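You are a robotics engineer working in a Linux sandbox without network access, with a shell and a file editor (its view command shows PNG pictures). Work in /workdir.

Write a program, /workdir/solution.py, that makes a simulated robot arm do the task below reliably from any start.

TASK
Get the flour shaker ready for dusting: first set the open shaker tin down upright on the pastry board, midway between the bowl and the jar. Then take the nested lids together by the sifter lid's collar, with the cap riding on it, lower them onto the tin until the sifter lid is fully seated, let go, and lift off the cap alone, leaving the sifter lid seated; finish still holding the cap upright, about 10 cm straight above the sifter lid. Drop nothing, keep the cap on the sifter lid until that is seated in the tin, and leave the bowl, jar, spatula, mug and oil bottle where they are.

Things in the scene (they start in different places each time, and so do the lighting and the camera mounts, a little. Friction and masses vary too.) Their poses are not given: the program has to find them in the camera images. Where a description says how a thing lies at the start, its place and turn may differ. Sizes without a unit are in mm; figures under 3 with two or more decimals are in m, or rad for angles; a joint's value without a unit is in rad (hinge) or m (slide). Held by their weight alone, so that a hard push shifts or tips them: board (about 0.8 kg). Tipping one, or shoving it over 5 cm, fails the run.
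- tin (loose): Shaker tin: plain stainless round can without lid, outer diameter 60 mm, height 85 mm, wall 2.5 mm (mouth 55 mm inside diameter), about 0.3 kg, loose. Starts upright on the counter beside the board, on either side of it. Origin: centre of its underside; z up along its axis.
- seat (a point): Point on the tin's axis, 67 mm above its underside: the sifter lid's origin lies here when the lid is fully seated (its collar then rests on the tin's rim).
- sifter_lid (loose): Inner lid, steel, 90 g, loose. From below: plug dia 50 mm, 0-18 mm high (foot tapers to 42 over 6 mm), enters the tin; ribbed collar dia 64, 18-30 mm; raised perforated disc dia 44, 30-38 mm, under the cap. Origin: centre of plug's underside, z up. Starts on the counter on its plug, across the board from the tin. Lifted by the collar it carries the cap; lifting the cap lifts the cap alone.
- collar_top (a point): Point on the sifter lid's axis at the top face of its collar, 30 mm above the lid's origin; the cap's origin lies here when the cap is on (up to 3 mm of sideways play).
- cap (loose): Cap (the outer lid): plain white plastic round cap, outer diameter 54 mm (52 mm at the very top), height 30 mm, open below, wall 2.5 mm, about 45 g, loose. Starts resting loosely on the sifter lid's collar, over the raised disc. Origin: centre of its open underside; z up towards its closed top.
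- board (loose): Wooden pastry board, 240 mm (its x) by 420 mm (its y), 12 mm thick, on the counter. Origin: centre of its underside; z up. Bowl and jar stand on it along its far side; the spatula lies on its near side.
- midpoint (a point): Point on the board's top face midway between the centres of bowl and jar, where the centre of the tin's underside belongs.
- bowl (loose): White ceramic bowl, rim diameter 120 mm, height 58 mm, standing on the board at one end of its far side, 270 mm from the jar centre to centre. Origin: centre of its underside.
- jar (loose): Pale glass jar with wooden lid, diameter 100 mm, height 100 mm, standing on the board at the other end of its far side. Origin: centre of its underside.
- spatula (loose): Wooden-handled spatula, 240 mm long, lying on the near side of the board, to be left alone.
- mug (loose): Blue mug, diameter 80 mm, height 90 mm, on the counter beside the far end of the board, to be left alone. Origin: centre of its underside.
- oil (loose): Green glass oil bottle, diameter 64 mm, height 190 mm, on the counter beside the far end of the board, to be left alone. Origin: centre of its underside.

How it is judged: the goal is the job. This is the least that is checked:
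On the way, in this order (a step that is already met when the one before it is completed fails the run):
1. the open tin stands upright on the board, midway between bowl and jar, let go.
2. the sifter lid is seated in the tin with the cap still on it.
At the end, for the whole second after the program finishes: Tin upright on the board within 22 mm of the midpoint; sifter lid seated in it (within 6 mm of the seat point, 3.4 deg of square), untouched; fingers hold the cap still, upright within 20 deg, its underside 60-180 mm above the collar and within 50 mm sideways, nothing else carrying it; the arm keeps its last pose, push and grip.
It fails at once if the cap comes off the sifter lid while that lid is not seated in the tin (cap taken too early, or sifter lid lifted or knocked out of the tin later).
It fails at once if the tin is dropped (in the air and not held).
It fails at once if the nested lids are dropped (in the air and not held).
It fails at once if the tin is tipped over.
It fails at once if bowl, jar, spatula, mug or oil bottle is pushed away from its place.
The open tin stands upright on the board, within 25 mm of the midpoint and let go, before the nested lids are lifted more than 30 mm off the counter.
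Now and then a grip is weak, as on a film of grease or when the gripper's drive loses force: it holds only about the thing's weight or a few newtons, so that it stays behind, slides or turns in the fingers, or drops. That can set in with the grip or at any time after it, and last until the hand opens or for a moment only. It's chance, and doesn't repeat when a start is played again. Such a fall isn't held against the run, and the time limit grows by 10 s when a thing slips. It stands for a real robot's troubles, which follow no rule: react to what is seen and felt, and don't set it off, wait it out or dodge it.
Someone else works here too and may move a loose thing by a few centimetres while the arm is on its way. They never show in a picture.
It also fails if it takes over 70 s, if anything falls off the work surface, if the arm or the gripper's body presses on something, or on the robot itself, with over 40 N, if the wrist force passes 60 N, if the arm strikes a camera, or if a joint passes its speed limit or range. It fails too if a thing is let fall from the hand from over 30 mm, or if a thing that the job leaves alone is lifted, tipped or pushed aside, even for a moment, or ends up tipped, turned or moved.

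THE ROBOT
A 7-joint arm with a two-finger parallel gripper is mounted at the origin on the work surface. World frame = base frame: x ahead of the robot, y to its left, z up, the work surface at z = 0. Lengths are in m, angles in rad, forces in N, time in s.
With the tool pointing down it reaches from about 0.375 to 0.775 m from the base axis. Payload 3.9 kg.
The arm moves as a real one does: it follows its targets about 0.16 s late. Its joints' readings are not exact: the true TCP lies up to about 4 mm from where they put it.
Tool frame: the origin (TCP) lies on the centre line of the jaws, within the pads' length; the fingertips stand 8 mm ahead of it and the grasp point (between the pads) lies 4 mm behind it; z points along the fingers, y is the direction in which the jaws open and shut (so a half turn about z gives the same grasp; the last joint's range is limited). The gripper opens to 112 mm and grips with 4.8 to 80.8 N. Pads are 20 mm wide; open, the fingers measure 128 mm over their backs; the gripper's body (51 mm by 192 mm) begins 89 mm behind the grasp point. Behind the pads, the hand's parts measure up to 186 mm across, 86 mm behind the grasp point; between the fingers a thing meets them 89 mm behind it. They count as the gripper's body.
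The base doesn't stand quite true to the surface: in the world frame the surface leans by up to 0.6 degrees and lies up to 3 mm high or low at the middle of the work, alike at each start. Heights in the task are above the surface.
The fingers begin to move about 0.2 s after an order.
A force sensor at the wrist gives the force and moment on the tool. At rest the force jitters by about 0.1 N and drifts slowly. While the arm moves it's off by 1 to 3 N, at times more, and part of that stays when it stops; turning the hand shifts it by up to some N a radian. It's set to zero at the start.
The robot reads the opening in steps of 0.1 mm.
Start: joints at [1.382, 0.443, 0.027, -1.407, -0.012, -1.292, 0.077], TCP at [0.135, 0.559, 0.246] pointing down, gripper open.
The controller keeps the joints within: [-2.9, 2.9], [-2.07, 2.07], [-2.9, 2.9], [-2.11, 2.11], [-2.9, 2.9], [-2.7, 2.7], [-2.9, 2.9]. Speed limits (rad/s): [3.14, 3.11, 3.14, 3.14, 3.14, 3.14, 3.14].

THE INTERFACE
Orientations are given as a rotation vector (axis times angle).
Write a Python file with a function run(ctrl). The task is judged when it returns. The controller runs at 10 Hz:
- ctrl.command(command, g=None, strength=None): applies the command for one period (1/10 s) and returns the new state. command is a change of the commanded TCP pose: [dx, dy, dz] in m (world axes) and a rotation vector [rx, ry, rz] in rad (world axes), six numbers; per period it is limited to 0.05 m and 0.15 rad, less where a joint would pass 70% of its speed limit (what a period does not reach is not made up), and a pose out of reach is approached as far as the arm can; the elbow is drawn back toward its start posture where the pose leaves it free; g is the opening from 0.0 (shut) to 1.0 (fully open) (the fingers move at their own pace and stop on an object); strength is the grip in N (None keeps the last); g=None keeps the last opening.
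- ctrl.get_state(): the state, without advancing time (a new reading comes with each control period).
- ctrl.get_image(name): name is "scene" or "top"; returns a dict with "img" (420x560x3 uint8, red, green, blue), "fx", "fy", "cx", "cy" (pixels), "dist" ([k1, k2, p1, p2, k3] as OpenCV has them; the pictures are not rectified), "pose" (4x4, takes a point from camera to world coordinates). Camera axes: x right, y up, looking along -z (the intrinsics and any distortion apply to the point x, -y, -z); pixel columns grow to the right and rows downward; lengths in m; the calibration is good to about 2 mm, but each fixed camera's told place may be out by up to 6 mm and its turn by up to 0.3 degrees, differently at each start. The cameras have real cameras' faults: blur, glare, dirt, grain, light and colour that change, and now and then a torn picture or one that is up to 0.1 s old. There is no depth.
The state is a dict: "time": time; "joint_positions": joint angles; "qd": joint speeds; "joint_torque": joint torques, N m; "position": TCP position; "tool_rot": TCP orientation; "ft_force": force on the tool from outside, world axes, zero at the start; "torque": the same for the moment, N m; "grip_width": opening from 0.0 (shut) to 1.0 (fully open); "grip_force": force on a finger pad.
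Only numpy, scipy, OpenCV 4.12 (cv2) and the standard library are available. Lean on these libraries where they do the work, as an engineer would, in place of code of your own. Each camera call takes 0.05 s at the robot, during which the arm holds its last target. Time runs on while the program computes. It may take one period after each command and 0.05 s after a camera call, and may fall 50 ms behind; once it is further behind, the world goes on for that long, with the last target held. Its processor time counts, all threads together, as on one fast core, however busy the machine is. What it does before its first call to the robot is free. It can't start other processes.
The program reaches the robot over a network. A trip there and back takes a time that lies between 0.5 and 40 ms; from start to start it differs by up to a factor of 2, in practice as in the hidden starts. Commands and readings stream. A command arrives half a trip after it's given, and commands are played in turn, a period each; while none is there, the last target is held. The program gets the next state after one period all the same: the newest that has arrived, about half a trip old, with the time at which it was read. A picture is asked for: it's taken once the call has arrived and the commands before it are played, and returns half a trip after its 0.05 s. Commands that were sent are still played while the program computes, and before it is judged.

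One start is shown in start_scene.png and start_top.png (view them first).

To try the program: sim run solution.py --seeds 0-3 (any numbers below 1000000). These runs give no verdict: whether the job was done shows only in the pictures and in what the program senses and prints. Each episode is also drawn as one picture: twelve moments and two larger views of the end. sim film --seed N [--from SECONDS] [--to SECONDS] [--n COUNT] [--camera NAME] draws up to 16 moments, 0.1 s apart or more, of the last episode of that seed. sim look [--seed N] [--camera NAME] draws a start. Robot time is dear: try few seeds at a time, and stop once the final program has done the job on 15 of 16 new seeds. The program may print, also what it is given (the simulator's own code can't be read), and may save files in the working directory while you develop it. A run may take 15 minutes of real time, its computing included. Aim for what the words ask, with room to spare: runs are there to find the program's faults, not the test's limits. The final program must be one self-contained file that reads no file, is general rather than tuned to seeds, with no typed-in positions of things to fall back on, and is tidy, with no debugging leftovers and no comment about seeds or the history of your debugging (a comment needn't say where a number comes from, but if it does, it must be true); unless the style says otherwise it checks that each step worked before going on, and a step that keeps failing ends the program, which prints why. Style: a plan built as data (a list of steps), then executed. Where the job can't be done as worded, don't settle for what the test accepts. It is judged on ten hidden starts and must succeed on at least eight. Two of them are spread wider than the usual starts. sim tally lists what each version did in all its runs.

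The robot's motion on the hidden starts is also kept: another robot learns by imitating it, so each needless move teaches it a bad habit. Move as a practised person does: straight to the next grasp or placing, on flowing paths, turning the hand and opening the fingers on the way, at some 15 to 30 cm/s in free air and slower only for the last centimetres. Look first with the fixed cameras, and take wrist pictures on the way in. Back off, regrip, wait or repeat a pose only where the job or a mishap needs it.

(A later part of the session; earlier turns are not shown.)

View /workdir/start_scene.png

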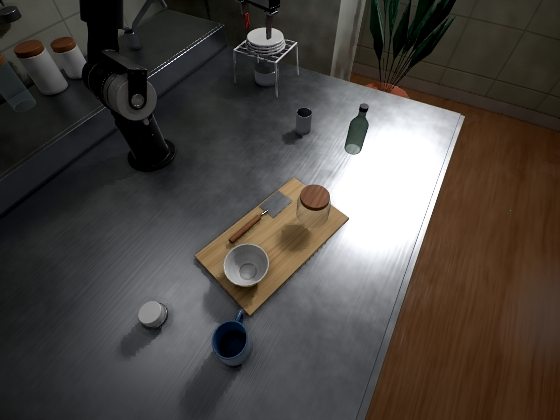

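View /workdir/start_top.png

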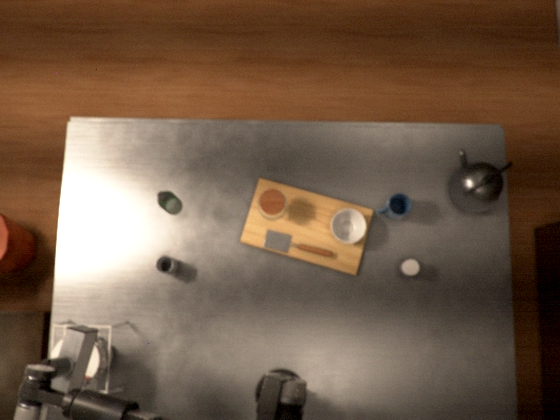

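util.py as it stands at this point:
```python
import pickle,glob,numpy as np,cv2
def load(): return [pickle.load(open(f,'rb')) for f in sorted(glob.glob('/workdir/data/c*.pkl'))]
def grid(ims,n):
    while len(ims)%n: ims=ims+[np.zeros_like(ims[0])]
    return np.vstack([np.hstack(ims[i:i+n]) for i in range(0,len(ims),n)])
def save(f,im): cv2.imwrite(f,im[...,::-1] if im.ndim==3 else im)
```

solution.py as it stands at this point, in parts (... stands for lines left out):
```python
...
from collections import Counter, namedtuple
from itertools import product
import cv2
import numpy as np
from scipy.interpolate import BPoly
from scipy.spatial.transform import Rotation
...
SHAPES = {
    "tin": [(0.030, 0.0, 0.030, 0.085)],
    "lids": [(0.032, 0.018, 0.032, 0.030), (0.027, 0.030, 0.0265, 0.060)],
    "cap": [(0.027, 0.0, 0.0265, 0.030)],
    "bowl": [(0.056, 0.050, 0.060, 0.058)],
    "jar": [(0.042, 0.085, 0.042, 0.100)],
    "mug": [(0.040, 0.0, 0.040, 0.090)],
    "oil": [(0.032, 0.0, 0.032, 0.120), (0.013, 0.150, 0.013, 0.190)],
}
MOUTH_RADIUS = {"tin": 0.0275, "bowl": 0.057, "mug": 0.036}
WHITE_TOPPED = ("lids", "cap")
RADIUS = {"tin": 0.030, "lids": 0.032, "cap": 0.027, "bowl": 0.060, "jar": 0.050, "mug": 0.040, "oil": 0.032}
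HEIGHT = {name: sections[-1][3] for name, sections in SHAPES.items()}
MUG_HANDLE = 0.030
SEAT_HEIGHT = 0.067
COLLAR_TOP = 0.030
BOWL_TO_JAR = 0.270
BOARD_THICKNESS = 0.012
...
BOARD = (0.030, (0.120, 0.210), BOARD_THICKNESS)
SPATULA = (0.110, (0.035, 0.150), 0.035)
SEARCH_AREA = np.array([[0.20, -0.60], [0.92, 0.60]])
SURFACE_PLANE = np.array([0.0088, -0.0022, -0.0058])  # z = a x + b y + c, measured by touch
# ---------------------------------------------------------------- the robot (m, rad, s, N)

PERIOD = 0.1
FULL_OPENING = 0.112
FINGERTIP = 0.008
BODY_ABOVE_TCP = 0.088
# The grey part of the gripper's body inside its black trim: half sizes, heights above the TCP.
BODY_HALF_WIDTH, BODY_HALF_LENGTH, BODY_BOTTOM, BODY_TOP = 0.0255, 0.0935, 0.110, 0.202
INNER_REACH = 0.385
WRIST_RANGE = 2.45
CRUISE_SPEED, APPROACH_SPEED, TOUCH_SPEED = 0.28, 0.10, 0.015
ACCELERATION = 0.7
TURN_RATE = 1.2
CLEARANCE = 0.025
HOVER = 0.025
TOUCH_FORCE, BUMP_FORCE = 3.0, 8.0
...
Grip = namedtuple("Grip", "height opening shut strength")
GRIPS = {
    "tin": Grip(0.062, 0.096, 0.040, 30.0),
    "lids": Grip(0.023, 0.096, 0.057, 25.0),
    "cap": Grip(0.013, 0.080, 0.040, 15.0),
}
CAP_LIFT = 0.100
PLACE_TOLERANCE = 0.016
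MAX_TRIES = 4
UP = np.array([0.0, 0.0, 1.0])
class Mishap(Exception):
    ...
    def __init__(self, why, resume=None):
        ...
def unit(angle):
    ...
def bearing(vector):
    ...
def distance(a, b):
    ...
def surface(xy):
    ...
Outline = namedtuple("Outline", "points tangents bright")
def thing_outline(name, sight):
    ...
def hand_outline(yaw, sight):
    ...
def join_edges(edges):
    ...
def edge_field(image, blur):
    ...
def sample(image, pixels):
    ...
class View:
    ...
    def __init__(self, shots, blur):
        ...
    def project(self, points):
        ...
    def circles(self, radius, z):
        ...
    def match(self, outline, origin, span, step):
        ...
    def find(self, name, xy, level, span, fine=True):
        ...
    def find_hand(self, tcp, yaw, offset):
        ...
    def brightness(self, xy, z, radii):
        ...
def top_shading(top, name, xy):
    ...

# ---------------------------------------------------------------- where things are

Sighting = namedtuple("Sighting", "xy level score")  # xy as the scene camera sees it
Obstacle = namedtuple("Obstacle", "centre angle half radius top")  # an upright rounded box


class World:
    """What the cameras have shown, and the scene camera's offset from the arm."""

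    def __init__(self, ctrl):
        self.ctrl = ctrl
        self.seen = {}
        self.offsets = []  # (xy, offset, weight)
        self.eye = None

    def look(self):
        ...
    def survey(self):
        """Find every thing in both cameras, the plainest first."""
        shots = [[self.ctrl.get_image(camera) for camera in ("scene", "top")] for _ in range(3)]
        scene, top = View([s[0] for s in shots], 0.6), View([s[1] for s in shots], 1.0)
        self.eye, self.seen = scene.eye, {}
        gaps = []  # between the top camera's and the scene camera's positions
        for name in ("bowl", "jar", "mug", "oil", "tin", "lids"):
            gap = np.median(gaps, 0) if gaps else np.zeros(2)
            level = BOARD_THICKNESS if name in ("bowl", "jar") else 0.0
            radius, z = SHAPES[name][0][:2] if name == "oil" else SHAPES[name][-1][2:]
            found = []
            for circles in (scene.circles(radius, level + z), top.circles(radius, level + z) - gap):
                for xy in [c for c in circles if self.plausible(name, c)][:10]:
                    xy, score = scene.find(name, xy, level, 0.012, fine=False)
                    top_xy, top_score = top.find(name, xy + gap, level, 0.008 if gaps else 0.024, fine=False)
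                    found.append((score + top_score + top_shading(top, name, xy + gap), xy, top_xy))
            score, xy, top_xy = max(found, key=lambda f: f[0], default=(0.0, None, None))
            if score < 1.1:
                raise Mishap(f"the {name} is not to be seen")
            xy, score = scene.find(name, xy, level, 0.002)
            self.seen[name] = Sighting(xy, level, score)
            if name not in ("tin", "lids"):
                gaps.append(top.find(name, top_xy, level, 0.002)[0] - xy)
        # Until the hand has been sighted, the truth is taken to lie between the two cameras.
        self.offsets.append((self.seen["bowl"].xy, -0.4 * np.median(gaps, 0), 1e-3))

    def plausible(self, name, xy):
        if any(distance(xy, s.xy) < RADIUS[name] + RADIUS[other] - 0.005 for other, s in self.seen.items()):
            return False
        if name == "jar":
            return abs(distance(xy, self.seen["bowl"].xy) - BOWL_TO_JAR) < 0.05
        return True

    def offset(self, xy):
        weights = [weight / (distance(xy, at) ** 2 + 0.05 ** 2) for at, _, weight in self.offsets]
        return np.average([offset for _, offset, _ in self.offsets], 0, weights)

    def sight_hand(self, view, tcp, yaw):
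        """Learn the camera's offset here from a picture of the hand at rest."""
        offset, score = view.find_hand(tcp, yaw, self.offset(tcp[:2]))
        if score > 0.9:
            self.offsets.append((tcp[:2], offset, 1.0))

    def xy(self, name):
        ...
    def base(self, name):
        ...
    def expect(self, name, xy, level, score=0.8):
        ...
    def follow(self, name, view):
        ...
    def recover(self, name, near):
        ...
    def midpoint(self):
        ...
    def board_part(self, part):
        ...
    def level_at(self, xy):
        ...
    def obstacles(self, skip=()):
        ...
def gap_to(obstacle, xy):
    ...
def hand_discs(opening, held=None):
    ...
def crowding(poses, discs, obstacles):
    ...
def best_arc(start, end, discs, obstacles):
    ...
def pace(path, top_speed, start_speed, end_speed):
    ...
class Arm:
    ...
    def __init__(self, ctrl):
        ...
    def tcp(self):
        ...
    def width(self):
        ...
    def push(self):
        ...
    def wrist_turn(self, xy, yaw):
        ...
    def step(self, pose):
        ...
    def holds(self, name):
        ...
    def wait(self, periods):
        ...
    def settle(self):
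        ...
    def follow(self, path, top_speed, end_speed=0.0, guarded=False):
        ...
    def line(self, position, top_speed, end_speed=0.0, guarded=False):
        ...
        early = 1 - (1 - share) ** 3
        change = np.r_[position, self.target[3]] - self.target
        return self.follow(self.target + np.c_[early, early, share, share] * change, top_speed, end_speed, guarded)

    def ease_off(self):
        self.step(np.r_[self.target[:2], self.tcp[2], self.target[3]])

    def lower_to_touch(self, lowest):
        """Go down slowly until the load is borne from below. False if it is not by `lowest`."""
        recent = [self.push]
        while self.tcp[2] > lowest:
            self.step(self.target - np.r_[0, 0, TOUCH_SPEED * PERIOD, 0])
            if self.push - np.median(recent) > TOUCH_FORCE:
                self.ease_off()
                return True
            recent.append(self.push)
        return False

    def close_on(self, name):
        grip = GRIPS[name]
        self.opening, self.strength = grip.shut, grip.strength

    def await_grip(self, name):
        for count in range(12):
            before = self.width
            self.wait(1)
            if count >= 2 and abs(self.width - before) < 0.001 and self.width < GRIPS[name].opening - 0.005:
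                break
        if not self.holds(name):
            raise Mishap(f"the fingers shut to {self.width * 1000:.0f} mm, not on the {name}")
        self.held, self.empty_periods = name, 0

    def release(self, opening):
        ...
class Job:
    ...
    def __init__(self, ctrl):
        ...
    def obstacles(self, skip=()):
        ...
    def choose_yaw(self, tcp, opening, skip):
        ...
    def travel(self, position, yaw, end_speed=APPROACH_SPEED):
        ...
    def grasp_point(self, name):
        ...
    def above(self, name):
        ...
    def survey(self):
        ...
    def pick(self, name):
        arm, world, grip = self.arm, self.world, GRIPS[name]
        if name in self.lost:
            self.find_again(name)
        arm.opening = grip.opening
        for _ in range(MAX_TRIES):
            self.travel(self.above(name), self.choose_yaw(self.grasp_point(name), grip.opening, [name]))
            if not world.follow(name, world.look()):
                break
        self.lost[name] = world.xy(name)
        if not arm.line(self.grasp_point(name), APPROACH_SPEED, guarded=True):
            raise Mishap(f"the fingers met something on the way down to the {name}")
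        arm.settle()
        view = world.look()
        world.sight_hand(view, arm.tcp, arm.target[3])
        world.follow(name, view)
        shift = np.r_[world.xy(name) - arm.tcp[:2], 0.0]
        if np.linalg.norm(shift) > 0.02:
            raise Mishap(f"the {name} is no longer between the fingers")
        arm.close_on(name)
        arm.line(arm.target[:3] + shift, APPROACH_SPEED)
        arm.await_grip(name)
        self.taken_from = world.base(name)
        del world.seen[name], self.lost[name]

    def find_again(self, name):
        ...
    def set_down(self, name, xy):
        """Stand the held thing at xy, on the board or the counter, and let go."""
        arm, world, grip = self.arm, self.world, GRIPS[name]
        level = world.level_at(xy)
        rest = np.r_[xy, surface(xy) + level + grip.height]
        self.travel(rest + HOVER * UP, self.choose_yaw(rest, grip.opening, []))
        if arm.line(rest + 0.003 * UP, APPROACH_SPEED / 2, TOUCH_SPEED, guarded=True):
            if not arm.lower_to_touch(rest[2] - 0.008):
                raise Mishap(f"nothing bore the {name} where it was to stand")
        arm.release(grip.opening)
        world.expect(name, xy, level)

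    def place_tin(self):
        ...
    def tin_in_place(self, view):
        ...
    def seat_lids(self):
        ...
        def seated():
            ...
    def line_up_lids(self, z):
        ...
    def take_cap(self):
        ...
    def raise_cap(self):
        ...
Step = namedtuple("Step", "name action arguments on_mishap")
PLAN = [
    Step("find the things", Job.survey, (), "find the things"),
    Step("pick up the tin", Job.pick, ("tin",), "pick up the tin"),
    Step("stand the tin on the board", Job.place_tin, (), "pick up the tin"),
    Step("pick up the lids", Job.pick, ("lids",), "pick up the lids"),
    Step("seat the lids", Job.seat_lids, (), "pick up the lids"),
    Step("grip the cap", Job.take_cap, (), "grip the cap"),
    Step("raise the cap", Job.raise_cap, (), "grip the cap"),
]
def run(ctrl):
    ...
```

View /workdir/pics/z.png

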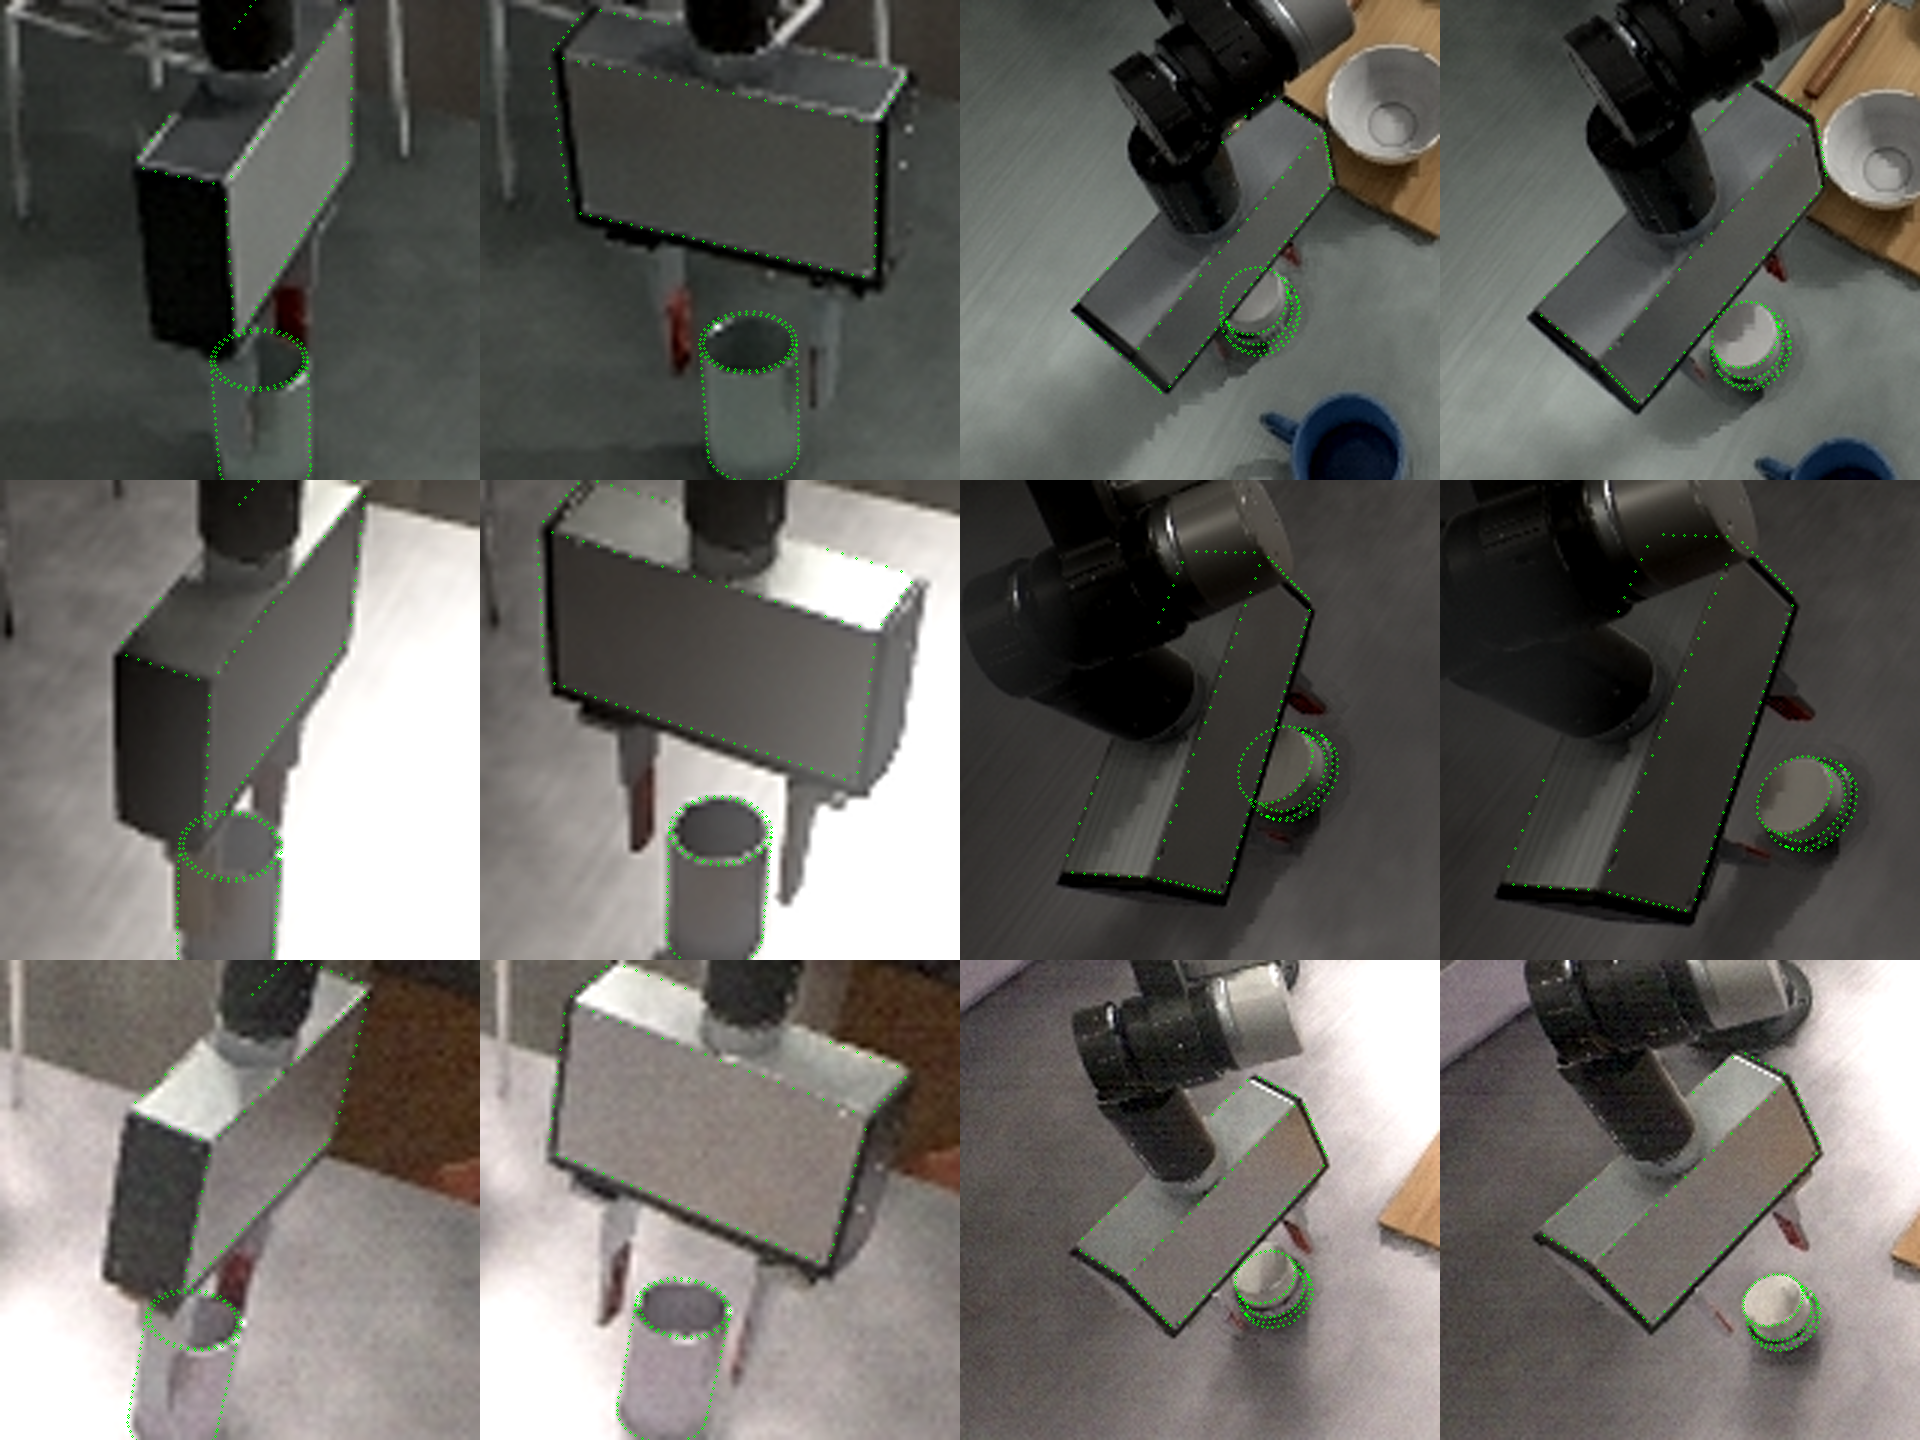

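```bash
cd /workdir; cat > t11.py <<'E'
from util import *; from solution import *; import solution as S
A=[]
def yw(s): return bearing(Rotation.from_rotvec(s['tool_rot']).apply([0,1,0]))
for f in sorted(glob.glob('data/k*.pkl')):
  R=pickle.load(open(f,'rb'))
  for j in(0,5):
    name,_,sh,s=R[j+4]; V=View([sh],.6); q,_=V.find(name,s['position'][:2],0,.012)
    for i in(2,3,4): A.append((View([R[j+i][2]],.6),R[j+i][3],q,name))
B=A+[(View([sh],.6),s,None,0) for f in glob.glob('data/h*.pkl') for sh,s in pickle.load(open(f,'rb'))]
def setp(p): S.BODY_HALF_WIDTH,S.BODY_HALF_LENGTH,S.BODY_BOTTOM,S.BODY_TOP=p[0],p[1],p[2],p[2]+p[3]
def sc(p): setp(p); return np.mean([V.find_hand(s['position'],yw(s),np.zeros(2))[1] for V,s,_,_ in B])
def res(p):
    setp(p); o=[]
    for V,s,q,n in A:
        t=s['position'];u=unit(bearing(V.eye-t)); M=np.array([u,[-u[1],u[0]]])
        h,c=V.find_hand(t,yw(s),np.zeros(2)); o.append(np.r_[M@(q-t[:2]-h)*1e3,M@h*1e3,c])
    return np.array(o)
p=np.array([.0255,.090,.110,.092])
for it in range(2):
  for k in(1,3,0):
    r=[(sc(p+np.eye(4)[k]*d),d) for d in np.arange(-3,3.1)*1e-3/(1+it)]; p[k]+=max(r)[1]; print(k,p,np.round([a for a,_ in r],3))
for z in(.104,.107,.110,.113,.116):
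    p[2]=z;o=res(p);print(z,round(sc(p),3),o.mean(0).round(1),np.sqrt((o**2).mean(0)).round(1))
p[2]=.110;print(res(p).round(1))
E
OMP_NUM_THREADS=1 python3 t11.py
```

```text
1 [0.0255 0.09   0.11   0.092 ] [1.451 1.547 1.662 1.703 1.632 1.5   1.415]
3 [0.0255 0.09   0.11   0.093 ] [1.603 1.648 1.682 1.703 1.707 1.696 1.671]
0 [0.0255 0.09   0.11   0.093 ] [1.665 1.683 1.704 1.707 1.685 1.648 1.611]
1 [0.0255 0.09   0.11   0.093 ] [1.617 1.673 1.705 1.707 1.678 1.625 1.555]
3 [0.0255 0.09   0.11   0.0925] [1.695 1.703 1.707 1.707 1.703 1.696 1.686]
0 [0.0255 0.09   0.11   0.0925] [1.689 1.701 1.707 1.707 1.701 1.688 1.673]
0.104 1.669 [ 6.3  1.  -5.9 -2.6  1.7] [6.8 1.7 6.9 3.2 1.7]
0.107 1.702 [ 3.2  0.9 -2.8 -2.5  1.7] [4.  1.6 5.1 3.1 1.8]
0.11 1.707 [ 0.2  0.8  0.2 -2.4  1.7] [3.  1.5 5.1 3.  1.8]
0.113 1.683 [-3.   0.9  3.4 -2.5  1.7] [5.  1.6 7.1 3.  1.8]
0.116 1.634 [-6.   0.9  6.4 -2.5  1.7] [ 8.2  1.7 10.   3.   1.7]
[[-4.8  0.7  6.9 -4.4  2.1]
 [-6.3 -1.3  8.8 -2.8  2.1]
 [-7.  -0.5  9.1 -3.   2.1]
 [ 1.6  1.9 -4.1 -4.   1.1]
 [ 2.5  2.  -4.9 -4.1  2. ]
 [ 1.9  2.1 -4.4 -4.2  1.8]
 [-0.2  2.9  6.2 -1.8  1. ]
 [-0.4  0.9  6.4  0.1  1.2]
 [-0.2  1.9  6.2 -0.6  1.4]
 [ 3.  -0.7 -3.8  0.3  1. ]
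 [ 1.8  0.  -2.6 -0.5  1.7]
 [ 1.4 -0.4 -2.2 -0.   1.8]
 [ 1.9  0.1 -2.5 -5.1  1.8]
 [ 1.1 -0.6 -1.8 -4.2  2.1]
 [ 1.2 -0.3 -1.9 -4.5  2.3]
 [ 2.4  1.  -4.1 -0.6  1.5]
 [ 2.1  2.6 -4.5 -2.   1.9]
 [ 1.3  2.5 -3.1 -2.3  2. ]]
```

```bash
cd /workdir; python3 - <<'E'
s=open('solution.py').read()
def rep(a,b):
    global s
    assert s.count(a)==1,a
    s=s.replace(a,b)
rep("0.0255, 0.0935, 0.110, 0.202","0.0255, 0.090, 0.110, 0.2025")
rep('''class World:
    """What the cameras have shown, and the scene camera's offset from the arm."""
''','''def displacement(eye, point):
    """How a point's apparent xy shifts with the six errors in a camera's mount, each of usual size."""
    ray = point - eye
    shifts = np.c_[MOUNT_SHIFT * np.eye(3), MOUNT_TURN * np.cross(np.eye(3), ray).T]
    return shifts[:2] - np.outer(ray[:2] / ray[2], shifts[2])


class World:
    """What the cameras have shown, and how far their mounts are out."""
''')
rep('''        self.offsets = []  # (xy, offset, weight)
''','''        self.equations = np.c_[np.eye(12), np.zeros(12)]  # on both cameras' errors, scaled to unit noise
        self.scene_errors = np.zeros(6)
''')
rep('''                gaps.append(top.find(name, top_xy, level, 0.002)[0] - xy)
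        # Until the hand has been sighted, the truth is taken to lie between the two cameras.
        self.offsets.append((self.seen["bowl"].xy, -0.4 * np.median(gaps, 0), 1e-3))
''','''                gaps.append(top.find(name, top_xy, level, 0.002)[0] - xy)
                point = np.r_[xy, level + 0.7 * HEIGHT[name]]
                self.calibrate(-displacement(scene.eye, point), displacement(top.eye, point), gaps[-1], 0.003)
''')
rep('''    def offset(self, xy):
        weights = [weight / (distance(xy, at) ** 2 + 0.05 ** 2) for at, _, weight in self.offsets]
        return np.average([offset for _, offset, _ in self.offsets], 0, weights)
''','''    def calibrate(self, by_scene, by_top, observed, noise):
        self.equations = np.r_[self.equations, np.c_[by_scene, by_top, observed] / noise]
        self.scene_errors = np.linalg.lstsq(self.equations[:, :-1], self.equations[:, -1], rcond=None)[0][:6]

    def offset(self, xy, z=0.06):
        """From where the arm finds a point to where the scene camera sees it."""
        return displacement(self.eye, np.r_[xy, z]) @ self.scene_errors
''')
rep('''        offset, score = view.find_hand(tcp, yaw, self.offset(tcp[:2]))
        if score > 0.9:
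            self.offsets.append((tcp[:2], offset, 1.0))
''','''        body = tcp + (BODY_BOTTOM + BODY_TOP) / 2 * UP
        offset, score = view.find_hand(tcp, yaw, self.offset(body[:2], body[2]))
        if score > 0.9:
            self.calibrate(displacement(self.eye, body), np.zeros((2, 6)), offset, 0.0015)
''')
rep("INNER_REACH =","MOUNT_SHIFT, MOUNT_TURN = 0.0035, 0.003  # usual errors of a camera's told pose\nINNER_REACH =")
open('solution.py','w').write(s)
E
cat > dev.tpl <<'E'


_run=run
def run(ctrl):
    import pickle,time
    np.set_printoptions(precision=1,suppress=True,linewidth=200)
    log=dict(st=[],im=[],ev=[])
    class C:
        def get_state(s): return ctrl.get_state()
        def command(s,c,g=None,strength=None):
            r=ctrl.command(c,g,strength); log['st'].append((r,np.array(c),g)); return r
        def get_image(s,n):
            r=ctrl.get_image(n); log['im'].append((n,r,ctrl.get_state())); return r
    def ev(*a):
        t=ctrl.get_state()['time']; log['ev'].append((t,)+a); print('  [%.1f]'%t,*a)
    def wrap(cls,n,f):
        o=getattr(cls,n)
        def w(s,*a,**k):
            r=o(s,*a,**k); f(s,r,*a); return r
        setattr(cls,n,w)
    wrap(View,'find_hand',lambda s,r,tcp,yaw,o:ev('hand',r[0]*1e3,'pred',o*1e3,round(r[1],2)))
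    wrap(World,'follow',lambda s,r,n,v:r and ev('MOVED',n,s.xy(n)*1e3))
    wrap(World,'survey',lambda s,r:ev({k:s.xy(k).round(2).tolist() for k in('tin','lids')},s.midpoint().round(2).tolist()))
    wrap(Arm,'await_grip',lambda s,r,n:ev('grip',n,round(s.width*1e3,1),s.tcp*1e3,'yaw %.0f q7 %.1f'%(np.degrees(s.target[3]),s.state['joint_positions'][6])))
    wrap(Arm,'lower_to_touch',lambda s,r,l:ev('touch',r,'%.1f'%((s.tcp[2]-l)*1e3),s.tcp*1e3,s.state['ft_force']))
    try: _run(C())
    finally:
        if ctrl.get_state()['time']<65: C().get_image('scene')
        pickle.dump(log,open('data/r%d.pkl'%SEED,'wb'))
E
cat > go.sh <<'E'
for s in "$@"; do (cat solution.py dev.tpl; echo "SEED=$s") > p$s.py; (sim run p$s.py --seeds $s > o$s.txt 2>&1; rm p$s.py) & 
while [ $(jobs -r | wc -l) -ge 2 ]; do sleep 1; done; done; wait
for s in "$@"; do grep -v '^1 run' o$s.txt | sed 's/peaks (.*limit)//'; rm o$s.txt; done
E
bash go.sh 0 12
```

```text
seed 0: ran (20.72 s, 0.52 s of it while the program computed)
  : {'wrist_N': 32.34, 'joint_speed': 0.37}
  printed:
      [1.0] {'tin': [0.44, 0.43], 'lids': [0.48, -0.4]} [0.66, -0.12]
      [3.9] hand [-3.   6.7] pred [-3.   7.1] 1.58
      [4.6] grip tin 60.3 [439.6 433.4  59.8] yaw -4 q7 -0.7
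      [8.3] touch True 8.7 [ 659.5 -123.9   75. ] [-2.7  1.9 10.8]
      [8.8] hand [-1.9 -0.9] pred [-0.8  2.5] 1.78
      [11.9] hand [-4.4 -2.3] pred [-2.1 -1.2] 1.51
      [12.6] grip lids 63.4 [ 484.6 -400.4   21.6] yaw -84 q7 -0.8
      [16.8] touch True 3.8 [ 660.9 -122.9  100.1] [-1.8  0.6 16.3]
      [18.2] grip cap 54.2 [ 660.4 -123.   122.8] yaw -134 q7 0.6
    Done at 19.3 s.
seed 0 drawn, picture: /workdir/pics/film_32_0.png
seed 12: ran (21.1 s, 0.51 s of it while the program computed)
  : {'wrist_N': 18.72, 'joint_speed': 0.35}
  printed:
      [0.9] {'tin': [0.57, 0.34], 'lids': [0.61, -0.38]} [0.6, 0.07]
      [4.2] hand [  6.  -12.2] pred [ 2.6 -8. ] 2.03
      [4.9] grip tin 59.6 [562.6 348.3  58.4] yaw -39 q7 -0.3
      [7.9] touch True 7.8 [601.9  72.3  73.1] [-0.8 -0.3  2.5]
      [8.4] hand [ 2.1 -7.1] pred [ 4.7 -8.6] 1.96
      [11.9] hand [-1.3 -2.8] pred [ 2.1 -3.9] 1.22
      [12.6] grip lids 63.4 [ 614.2 -378.3   23.5] yaw -59 q7 -1.0
      [17.2] touch True 6.0 [604.3  72.5 101.3] [-4.2  1.7 19.3]
      [18.6] grip cap 53.5 [603.3  72.5 121.8] yaw -4 q7 -1.3
    Done at 19.7 s.
seed 12 drawn, picture: /workdir/pics/film_33_12.png
```

View /workdir/pics/film_32_0.png

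```bash
cd /workdir; cat > tr.py <<'E'
import pickle,sys,numpy as np
np.set_printoptions(precision=1,suppress=True,linewidth=200)
L=pickle.load(open('data/r%s.pkl'%sys.argv[1],'rb')); a,b=map(float,sys.argv[2:4])
for s,c,g in L['st']:
    if a<=s['time']<=b: print('%.2f'%s['time'],s['position']*1e3,'v%3.0f vz%4.0f'%(np.linalg.norm(c[:3])*1e4,c[2]*1e4),s['ft_force'],'w%.1f f%.0f'%(s['grip_width']*112,s['grip_force']))
E
python3 tr.py 0 0 20
```

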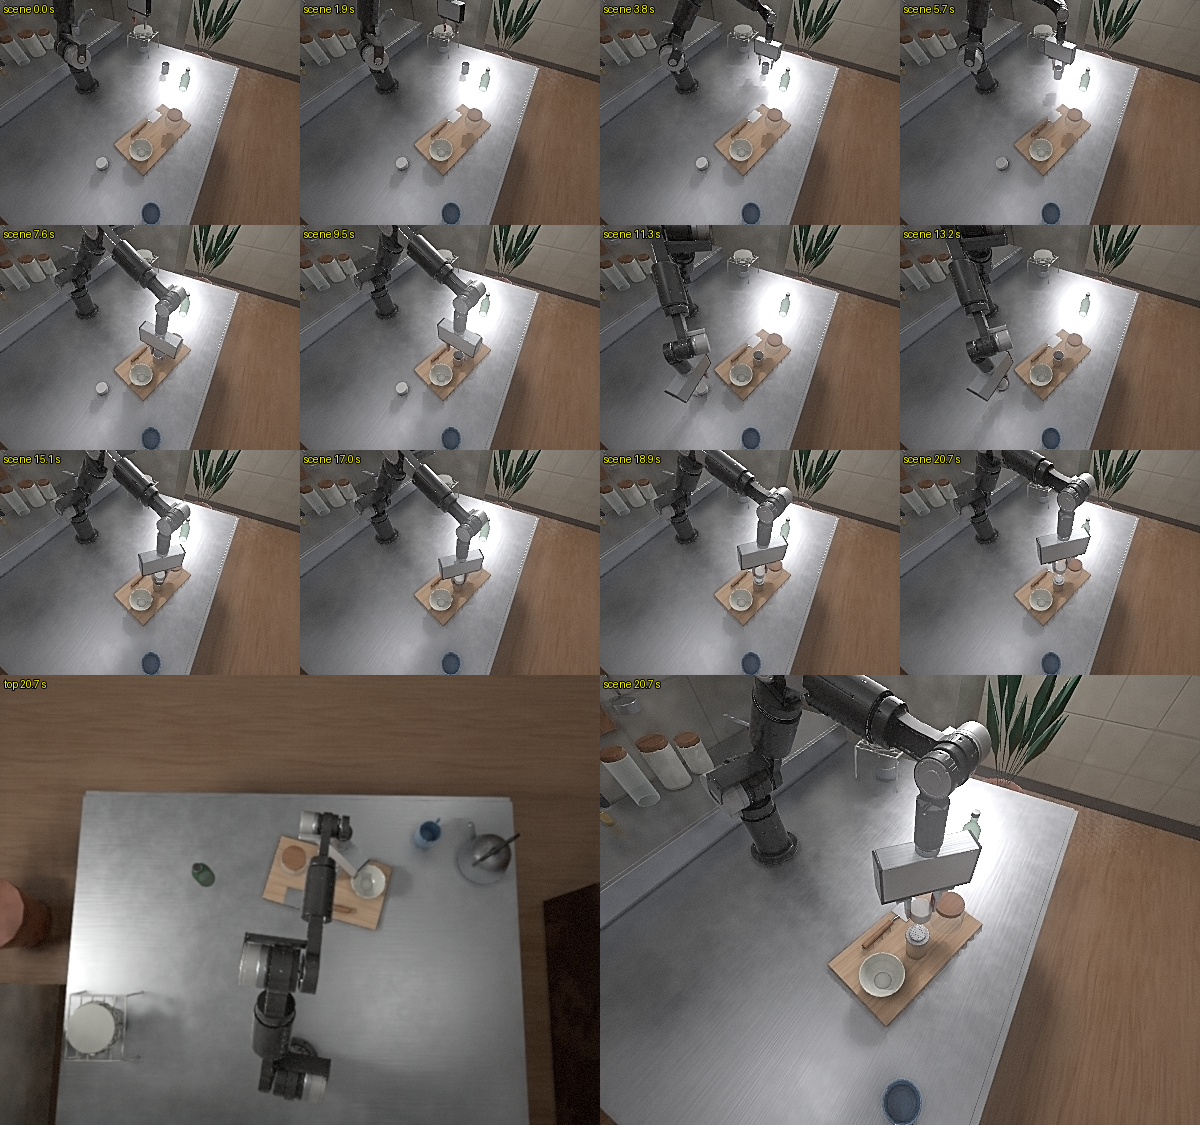

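```text
1.11 [135.4 558.8 246.1] v 32 vz  -0 [ 0.1 -0.  -0.1] w111.9 f0
1.21 [135.4 558.8 246.1] v 95 vz  -2 [-0.4  0.5 -0.2] w111.9 f0
1.31 [139.  558.  246.1] v159 vz  -5 [-2.3  0.6 -0.4] w107.8 f0
1.41 [149.4 554.7 245.8] v222 vz  -8 [-1.4  2.  -0.8] w98.3 f0
1.51 [165.8 547.9 245. ] v265 vz -12 [ 0.3  0.9 -0.7] w96.3 f0
1.61 [186.7 539.6 244.3] v267 vz -15 [-0.5  2.4  1.2] w96.0 f0
1.71 [210.4 529.9 243.4] v267 vz -18 [ 0.7  0.8 -0.5] w96.0 f0
1.81 [234.9 519.9 243.2] v267 vz -23 [-0.8  1.2 -1.2] w96.0 f0
1.91 [259.2 508.9 243.1] v267 vz -29 [ 0.6 -0.4  0.9] w96.0 f0
2.01 [283.  497.2 240.5] v267 vz -37 [ 0.6 -1.   0. ] w96.0 f0
2.11 [307.3 487.  237.4] v267 vz -50 [-0.2  0.5  0.5] w96.0 f0
2.21 [331.7 477.1 233.5] v267 vz -70 [-2.6 -0.2  0.4] w96.0 f0
2.31 [355.9 467.1 228.1] v266 vz-104 [-0.6  1.6  2.2] w96.0 f0
2.41 [379.8 457.  220.3] v264 vz-159 [1.  0.  0.1] w96.0 f0
2.51 [402.1 447.5 208.7] v254 vz-215 [-1.1 -1.4 -0.7] w96.0 f0
2.61 [421.2 440.8 193.2] v250 vz-243 [ 0.1 -0.8 -0.1] w96.0 f0
2.71 [434.3 437.  173.3] v190 vz-190 [ 0.3  1.1 -1.2] w96.0 f0
2.81 [440.  434.  151.7] v127 vz-127 [ 0.6 -0.2 -1.1] w96.0 f0
3.00 [441.3 432.9 124.2] v 91 vz -91 [-1.  -1.4 -0. ] w96.0 f0
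3.10 [440.7 433.9 116.4] v 90 vz -90 [0.5 1.2 0.7] w96.0 f0
3.20 [440.1 434.  107.2] v 90 vz -90 [-0.7 -0.5 -0. ] w96.0 f0
3.30 [439.8 433.6  97.3] v 90 vz -90 [-0.2 -0.4 -0.3] w96.0 f0
3.40 [439.6 433.3  87.6] v 90 vz -90 [-1.  -0.5  0.5] w96.0 f0
3.50 [439.5 433.2  78.3] v 80 vz -80 [ 0.2  0.6 -0.9] w96.0 f0
3.60 [439.5 433.1  69.5] v 28 vz -28 [-0.9  0.3 -1.5] w96.0 f0
3.70 [439.2 432.9  63.1] v  0 vz   0 [-0.4 -0.2 -0.3] w96.0 f0
3.80 [439.3 432.9  60.4] v  0 vz   0 [-0.2 -0.1 -0.2] w96.0 f0
3.98 [439.5 433.1  59.9] v  2 vz   0 [-0.5  0.   0.1] w96.0 f0
4.08 [439.5 433.2  59.9] v  0 vz   0 [-0.5 -0.  -0. ] w96.0 f0
4.18 [439.5 433.3  59.9] v  0 vz   0 [-0.4 -0.  -0.1] w91.8 f0
4.28 [439.6 433.3  59.8] v  0 vz   0 [-0.3  0.1 -0.1] w80.4 f0
4.38 [439.6 433.4  59.8] v  0 vz   0 [-0.5  0.1 -0.1] w68.1 f0
4.48 [439.6 433.4  59.8] v  0 vz   0 [-0.8  0.2  2. ] w60.3 f30
4.58 [439.6 433.4  59.8] v  0 vz   0 [-1.6 -0.4  4.8] w60.3 f30
4.68 [439.6 433.4  59.7] v 35 vz  35 [-2.3 -1.1  7.1] w60.3 f30
4.78 [439.7 433.5  59.7] v103 vz 103 [-2.4 -0.8  8. ] w60.3 f30
4.88 [438.3 431.9  60.9] v173 vz 161 [ 0.3 -0.2 -4.8] w60.3 f30
4.98 [436.6 428.2  71.4] v235 vz 170 [ 0.4 -0.1 -4.7] w60.3 f30
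5.08 [436.4 422.3  89.4] v277 vz 124 [-0.1  1.2 -5.2] w60.3 f30
5.18 [434.9 407.2 105.5] v279 vz  78 [-1.1 -1.2 -4.3] w60.3 f30
5.28 [435.7 383.9 117.6] v279 vz  53 [ 0.4 -0.6 -3.8] w60.3 f30
5.38 [438.  357.1 125.9] v279 vz  38 [-1.   0.9 -3.8] w60.3 f30
5.48 [440.8 329.2 131.5] v279 vz  28 [-1.8 -1.7 -3.1] w60.3 f30
5.58 [445.8 302.1 135.4] v279 vz  21 [-1.5  0.2 -2.4] w60.3 f30
5.68 [452.  275.2 138.3] v279 vz  16 [ 0.6  1.5 -1.9] w60.3 f30
5.78 [458.9 248.4 140.5] v279 vz  12 [ 0.2 -2.2 -2.4] w60.3 f30
5.88 [466.7 221.7 142.1] v279 vz   9 [-0.3 -1.6 -1.8] w60.3 f30
5.98 [475.2 195.3 143.3] v279 vz   6 [ 1.   0.6 -2.5] w60.3 f30
6.08 [484.4 169.2 144. ] v279 vz   3 [-0.2  1.5 -4.4] w60.3 f30
6.18 [492.9 142.6 144.4] v279 vz   1 [-1.9 -0.5 -2.9] w60.3 f30
6.28 [504.  117.2 147. ] v279 vz  -2 [-2.6 -0.4 -2.7] w60.3 f30
6.38 [515.3  91.8 147.9] v279 vz  -5 [-0.7 -0.6 -3.6] w60.3 f30
6.48 [526.9  66.5 147.8] v279 vz  -8 [-2.2 -0.8 -4. ] w60.3 f30
6.58 [539.2  40.6 147.4] v279 vz -11 [-2.  -1.3 -4.3] w60.3 f30
6.68 [552.   14.1 147. ] v279 vz -16 [ 2.2 -0.8 -2.3] w60.3 f30
6.78 [565.5 -10.4 146. ] v279 vz -22 [-1.1 -1.2 -4.3] w60.3 f30
6.88 [579.9 -33.  144.3] v279 vz -32 [ 0.7 -0.1 -1.2] w60.3 f30
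6.98 [595.4 -55.7 142. ] v279 vz -50 [-0.   0.1 -2.7] w60.3 f30
7.08 [612.1 -77.9 138.6] v249 vz -79 [-0.3 -0.  -2.5] w60.3 f30
7.18 [629.1 -97.8 133. ] v179 vz-111 [-0.7  0.2 -1.9] w60.3 f30
7.28 [ 643.6 -112.7  124.2] v129 vz-123 [ 0.8 -1.3 -3.9] w60.3 f30
7.38 [ 651.2 -120.5  112.7] v 46 vz -46 [ 0.4 -0.5 -3.4] w60.3 f30
7.48 [ 654.3 -122.6  102.3] v 46 vz -46 [-0.   0.4 -4.5] w60.3 f30
7.58 [ 656.9 -122.9   96.1] v 46 vz -46 [ 0.4  0.2 -4.6] w60.3 f30
7.68 [ 659.5 -123.2   92.1] v 46 vz -46 [-1.2  0.2 -3.6] w60.3 f30
7.78 [ 661.5 -123.6   88.2] v 37 vz -37 [ 0.6  0.8 -3.7] w60.3 f30
7.88 [ 660.6 -123.6   83.1] v 15 vz -15 [-0.2  0.7 -3.1] w60.3 f30
7.98 [ 659.7 -123.7   79. ] v 15 vz -15 [-1.1 -0.2 -4. ] w60.3 f30
8.08 [ 659.4 -123.8   76.7] v 15 vz -15 [-0.1  0.5 -3.7] w60.3 f30
8.18 [ 659.3 -123.8   75.1] v 15 vz -15 [-0.9  2.1  1.3] w60.3 f30
8.28 [ 659.5 -123.9   75. ] v 38 vz  38 [-2.7  1.9 10.8] w60.3 f30
8.38 [ 659.6 -124.    75. ] v  0 vz   0 [-3.7  2.1 15. ] w60.3 f30
8.48 [ 659.8 -124.1   75. ] v  0 vz   0 [-4.4  2.4 19.1] w60.3 f30
8.58 [ 659.7 -124.1   74.5] v  0 vz   0 [0.1 0.3 1.2] w64.6 f0
8.68 [ 659.2 -124.    74. ] v  0 vz   0 [-0.4 -0.1 -0. ] w75.9 f0
8.87 [ 658.9 -123.9   73.4] v 27 vz  27 [-0.5  0.2 -0.2] w94.6 f0
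8.97 [ 659.  -123.9   73.6] v 81 vz  81 [-0.3 -0.5 -0.2] w95.8 f0
9.07 [ 656.9 -123.4   77.1] v136 vz 136 [-1.3 -0.5 -0.7] w96.0 f0
9.17 [ 656.4 -123.3   86.9] v157 vz 157 [-0.1 -0.2 -1.2] w96.0 f0
9.27 [ 658.2 -123.5  102. ] v 56 vz  28 [ 0.8 -0.   0.3] w96.0 f0
9.37 [ 658.6 -125.2  113.7] v124 vz  15 [0.1 0.6 0.8] w96.0 f0
9.47 [ 657.3 -129.9  119.4] v189 vz  10 [0.9 0.4 0.7] w96.0 f0
9.57 [ 650.  -140.3  121.4] v251 vz   6 [1.5 0.4 0.2] w96.0 f0
9.67 [ 637.5 -157.8  122. ] v261 vz   3 [ 1.1 -0.6  1.7] w96.0 f0
9.77 [ 624.9 -178.5  122.7] v254 vz   1 [0.1 1.3 0. ] w96.0 f0
9.87 [ 611.4 -200.   123.2] v251 vz  -1 [-0.6 -0.3 -0.2] w96.0 f0
9.97 [ 597.9 -221.4  123.4] v249 vz  -2 [-2.7  1.5 -1.9] w96.0 f0
10.07 [ 584.5 -242.6  123.3] v249 vz  -4 [ 0.7  1.7 -1.9] w96.0 f0
10.17 [ 571.2 -263.6  123. ] v251 vz  -6 [-0.5  2.3 -0.7] w96.0 f0
10.27 [ 557.9 -284.7  123. ] v255 vz -10 [-1.4 -0.7 -1.2] w96.0 f0
10.37 [ 544.9 -306.1  124. ] v261 vz -16 [ 1.5 -2.4 -2. ] w96.0 f0
10.47 [ 531.5 -327.8  125.3] v266 vz -28 [2.4 0.5 0.1] w96.0 f0
10.57 [ 516.4 -349.2  123.4] v216 vz -46 [ 1.1 -2.   0.7] w96.0 f0
10.67 [ 502.  -369.1  119.3] v150 vz -74 [ 2.1 -2.9  2.5] w96.0 f0
10.77 [ 491.6 -385.5  114. ] v110 vz-104 [-1.3 -2.8  1. ] w96.0 f0
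10.95 [ 484.3 -402.8  101. ] v 97 vz -97 [ 1.7 -2.8 -0. ] w96.0 f0
11.05 [ 484.1 -402.8   93. ] v 96 vz -96 [ 2.5 -1.1  0.4] w96.0 f0
11.15 [ 485.2 -400.6   82.8] v 96 vz -96 [ 0.4 -0.6 -0.5] w96.0 f0
11.25 [ 484.9 -400.3   72.5] v 96 vz -96 [ 1.1 -0.6  0.4] w96.0 f0
11.35 [ 484.3 -400.6   62.5] v 96 vz -96 [ 0.4 -1.4  0.3] w96.0 f0
11.45 [ 484.  -400.8   52.7] v 96 vz -96 [ 1.1 -1.9 -1.4] w96.0 f0
11.55 [ 483.9 -400.9   43. ] v 88 vz -88 [ 0.8 -1.3 -0.2] w96.0 f0
11.65 [ 483.7 -401.    33.7] v 33 vz -33 [ 1.6 -1.4  0.8] w96.0 f0
11.75 [ 483.4 -400.8   26.7] v  0 vz   0 [ 1.4 -2.2 -0.3] w96.0 f0
11.85 [ 483.4 -400.8   23.7] v  0 vz   0 [ 0.9 -1.5 -0.1] w96.0 f0
12.04 [ 483.3 -400.8   21.9] v 15 vz   0 [ 1.1 -1.2 -0.4] w96.0 f0
12.14 [ 483.6 -400.8   21.6] v  0 vz   0 [ 1.3 -1.3 -0.3] w96.0 f0
12.24 [ 484.2 -400.4   21.1] v  0 vz   0 [ 1.2 -0.8 -0.3] w91.8 f0
12.34 [ 484.4 -400.3   20.6] v  0 vz   0 [ 1.1 -0.8  0.1] w80.4 f0
12.44 [ 484.2 -400.2   19.9] v  0 vz   0 [ 0.6 -0.7  0.1] w68.1 f0
12.54 [ 484.3 -400.2   20.6] v  0 vz   0 [ 1.2 -0.7 -1.4] w63.4 f25
12.64 [ 484.6 -400.4   21.6] v  0 vz   0 [ 0.9 -0.8 -1.2] w63.4 f25
12.74 [ 485.  -400.7   22.4] v 34 vz  34 [ 1.  -1.1 -1.3] w63.4 f25
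12.84 [ 485.6 -401.1   24. ] v101 vz 101 [ 0.5 -0.9 -1.8] w63.4 f25
12.94 [ 485.3 -400.8   28.9] v168 vz 166 [ 1.3 -1.8 -2.2] w63.4 f25
13.04 [ 483.4 -398.2   39.1] v232 vz 211 [ 1.3 -1.5 -1.9] w63.4 f25
13.14 [ 484.7 -397.    56.6] v271 vz 190 [ 0.6 -4.2 -1.3] w63.4 f25
13.24 [ 492.3 -387.3   75.9] v274 vz 142 [ 0.3 -1.6 -2.1] w63.4 f25
13.34 [ 503.4 -371.3   93.4] v275 vz 114 [ 2.4 -2.2 -0.8] w63.4 f25
13.44 [ 515.1 -353.2  107.8] v275 vz  98 [-0.1 -0.3  0.5] w63.4 f25
13.54 [ 528.4 -332.3  119.3] v275 vz  87 [ 0.6  0.6 -1.9] w63.4 f25
13.64 [ 542.1 -310.6  129.1] v275 vz  80 [-0.6 -1.  -2.2] w63.4 f25
13.74 [ 556.  -288.7  137.9] v275 vz  73 [-1.  -1.1 -0.6] w63.4 f25
13.84 [ 570.1 -266.6  146. ] v275 vz  67 [-0.5 -3.  -0.7] w63.4 f25
13.94 [ 584.6 -244.4  155. ] v275 vz  60 [-0.9 -2.1 -1.5] w63.4 f25
14.04 [ 599.4 -222.1  164.8] v275 vz  51 [ 0.5 -0.8 -0.8] w63.4 f25
14.14 [ 614.1 -199.6  172. ] v265 vz  33 [ 1.  -0.6 -1.5] w63.4 f25
14.24 [ 628.3 -177.1  176.7] v205 vz  -2 [ 0.6 -2.1 -1.9] w63.4 f25
14.34 [ 641.  -157.3  179.1] v136 vz -51 [ 1.4 -1.2 -0.3] w63.4 f25
14.44 [ 650.4 -143.1  178. ] v107 vz-101 [ 1.2 -1.1 -2.6] w63.4 f25
14.62 [ 656.9 -128.1  166.9] v 82 vz -82 [ 0.6 -2.1 -1.6] w63.4 f25
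14.72 [ 660.6 -126.8  161.5] v 81 vz -81 [ 1.1 -3.2 -0.2] w63.4 f25
14.82 [ 661.5 -124.8  152.7] v 81 vz -81 [-0.4 -2.  -0.9] w63.4 f25
14.93 [ 661.1 -122.2  142.7] v 76 vz -76 [ 0.7 -3.3 -2.2] w63.4 f25
15.03 [ 661.  -120.   133.7] v 35 vz -35 [ 0.3 -2.5 -2.3] w63.4 f25
15.12 [ 660.6 -120.   127. ] v 15 vz -15 [ 0.2 -1.8 -1.7] w63.4 f25
15.22 [ 660.3 -121.1  123.4] v 15 vz -15 [ 0.9 -2.  -1.4] w63.4 f25
15.32 [ 660.3 -122.1  121.4] v 15 vz -15 [ 0.4 -2.3 -1.8] w63.4 f25
15.43 [ 660.2 -122.7  119.8] v 15 vz -15 [ 1.1 -2.3 -1.3] w63.4 f25
15.53 [ 660.1 -122.9  118.2] v 15 vz -15 [ 0.4 -2.5 -1.5] w63.4 f25
15.62 [ 660.1 -123.   116.7] v 15 vz -15 [ 1.6 -2.2 -1.3] w63.4 f25
15.72 [ 660.1 -123.   115.2] v 15 vz -15 [ 1.5 -2.2 -1.2] w63.4 f25
15.82 [ 660.1 -123.   113.8] v 15 vz -15 [ 1.  -2.1 -1.4] w63.4 f25
15.93 [ 660.1 -122.9  112.5] v 15 vz -15 [ 0.4 -1.4 -1. ] w63.4 f25
16.02 [ 660.  -122.7  111. ] v 15 vz -15 [ 0.5 -2.  -1. ] w63.4 f25
16.12 [ 660.  -122.8  109.1] v 15 vz -15 [ 0.6 -1.5 -1.5] w63.4 f25
16.23 [ 659.9 -122.8  107.4] v 15 vz -15 [ 0.5 -1.6 -1.4] w63.4 f25
16.32 [ 660.  -122.9  106. ] v 15 vz -15 [ 0.5 -1.7 -1. ] w63.4 f25
16.43 [ 660.  -123.   104.6] v 15 vz -15 [-0.2 -2.1 -1.1] w63.4 f25
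16.52 [ 660.  -123.   103.1] v 15 vz -15 [ 0.4 -1.2 -1.1] w63.4 f25
16.62 [ 660.  -123.   101.6] v 15 vz -15 [ 0.4 -1.4 -1.5] w63.4 f25
16.73 [ 660.1 -123.   100.3] v 15 vz -15 [-0.3 -0.4  5.6] w63.4 f25
16.82 [ 660.9 -122.9  100.1] v 35 vz  35 [-1.8  0.6 16.3] w63.4 f25
16.93 [ 661.1 -123.   100.1] v  0 vz   0 [-3.5  1.  23.8] w63.4 f25
17.02 [ 661.4 -123.2  100. ] v  0 vz   0 [-5.5  1.6 31.5] w63.4 f25
17.12 [ 660.7 -123.4   98.9] v  0 vz   0 [ 1.4 -2.1  2.8] w67.7 f0
17.23 [ 660.1 -123.3   98.1] v  0 vz   0 [ 0.9 -2.4  0.3] w77.5 f0
17.32 [ 659.9 -123.2   97.7] v 29 vz  29 [ 0.5 -2.3 -0.3] w79.7 f0
17.43 [ 660.2 -123.2   98. ] v 81 vz  81 [ 1.1 -2.4 -1. ] w80.0 f0
17.52 [ 658.  -122.8  101.9] v 81 vz  81 [ 0.5 -1.2 -2.1] w80.0 f0
17.62 [ 657.8 -122.7  110.1] v 29 vz  29 [ 0.9 -1.  -1.3] w80.0 f0
17.73 [ 659.4 -123.   118.1] v  0 vz   0 [-0.2 -2.2  0.3] w80.0 f0
17.82 [ 660.  -123.   121.7] v  0 vz   0 [ 1.1 -2.2  0.4] w80.0 f0
17.93 [ 659.9 -123.   122.4] v  0 vz   0 [ 0.7 -1.9 -0.1] w75.8 f0
18.02 [ 659.9 -123.   122.5] v  0 vz   0 [ 0.8 -2.1 -0.1] w64.4 f0
18.12 [ 660.1 -123.   122.6] v  0 vz   0 [ 0.6 -2.  -0.7] w54.2 f15
18.23 [ 660.4 -123.   122.8] v  0 vz   0 [ 0.6 -2.6 -0.7] w54.2 f15
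18.32 [ 660.6 -123.   123.1] v 29 vz  29 [ 0.9 -2.3 -0.5] w54.2 f15
18.43 [ 660. -123.  124.] v 85 vz  85 [ 0.5 -2.2 -0.4] w54.2 f15
18.52 [ 659.3 -122.8  128.1] v142 vz 142 [ 0.4 -2.6 -1.3] w54.2 f15
18.62 [ 659.5 -122.9  138. ] v163 vz 163 [-0.2 -0.6 -2.2] w54.2 f15
18.73 [ 660.  -123.   152.3] v163 vz 163 [ 0.8 -2.  -0.8] w54.2 f15
18.82 [ 660.3 -123.   168.3] v163 vz 163 [ 0.4  0.5 -0.5] w54.2 f15
18.93 [ 660.3 -123.   184.4] v142 vz 142 [ 1.7 -2.3 -0.5] w54.2 f15
19.02 [ 660.4 -123.1  199.9] v 85 vz  85 [ 0.1 -2.8 -0.4] w54.2 f15
19.12 [ 660.5 -123.1  212.2] v 29 vz  29 [-0.2 -3.3  0.8] w54.2 f15
19.23 [ 660.5 -123.1  219.4] v  0 vz   0 [ 0.1 -1.9  0.8] w54.2 f15
19.32 [ 660.2 -123.   221.9] v  0 vz   0 [ 0.7 -2.5 -0.7] w54.2 f15
```

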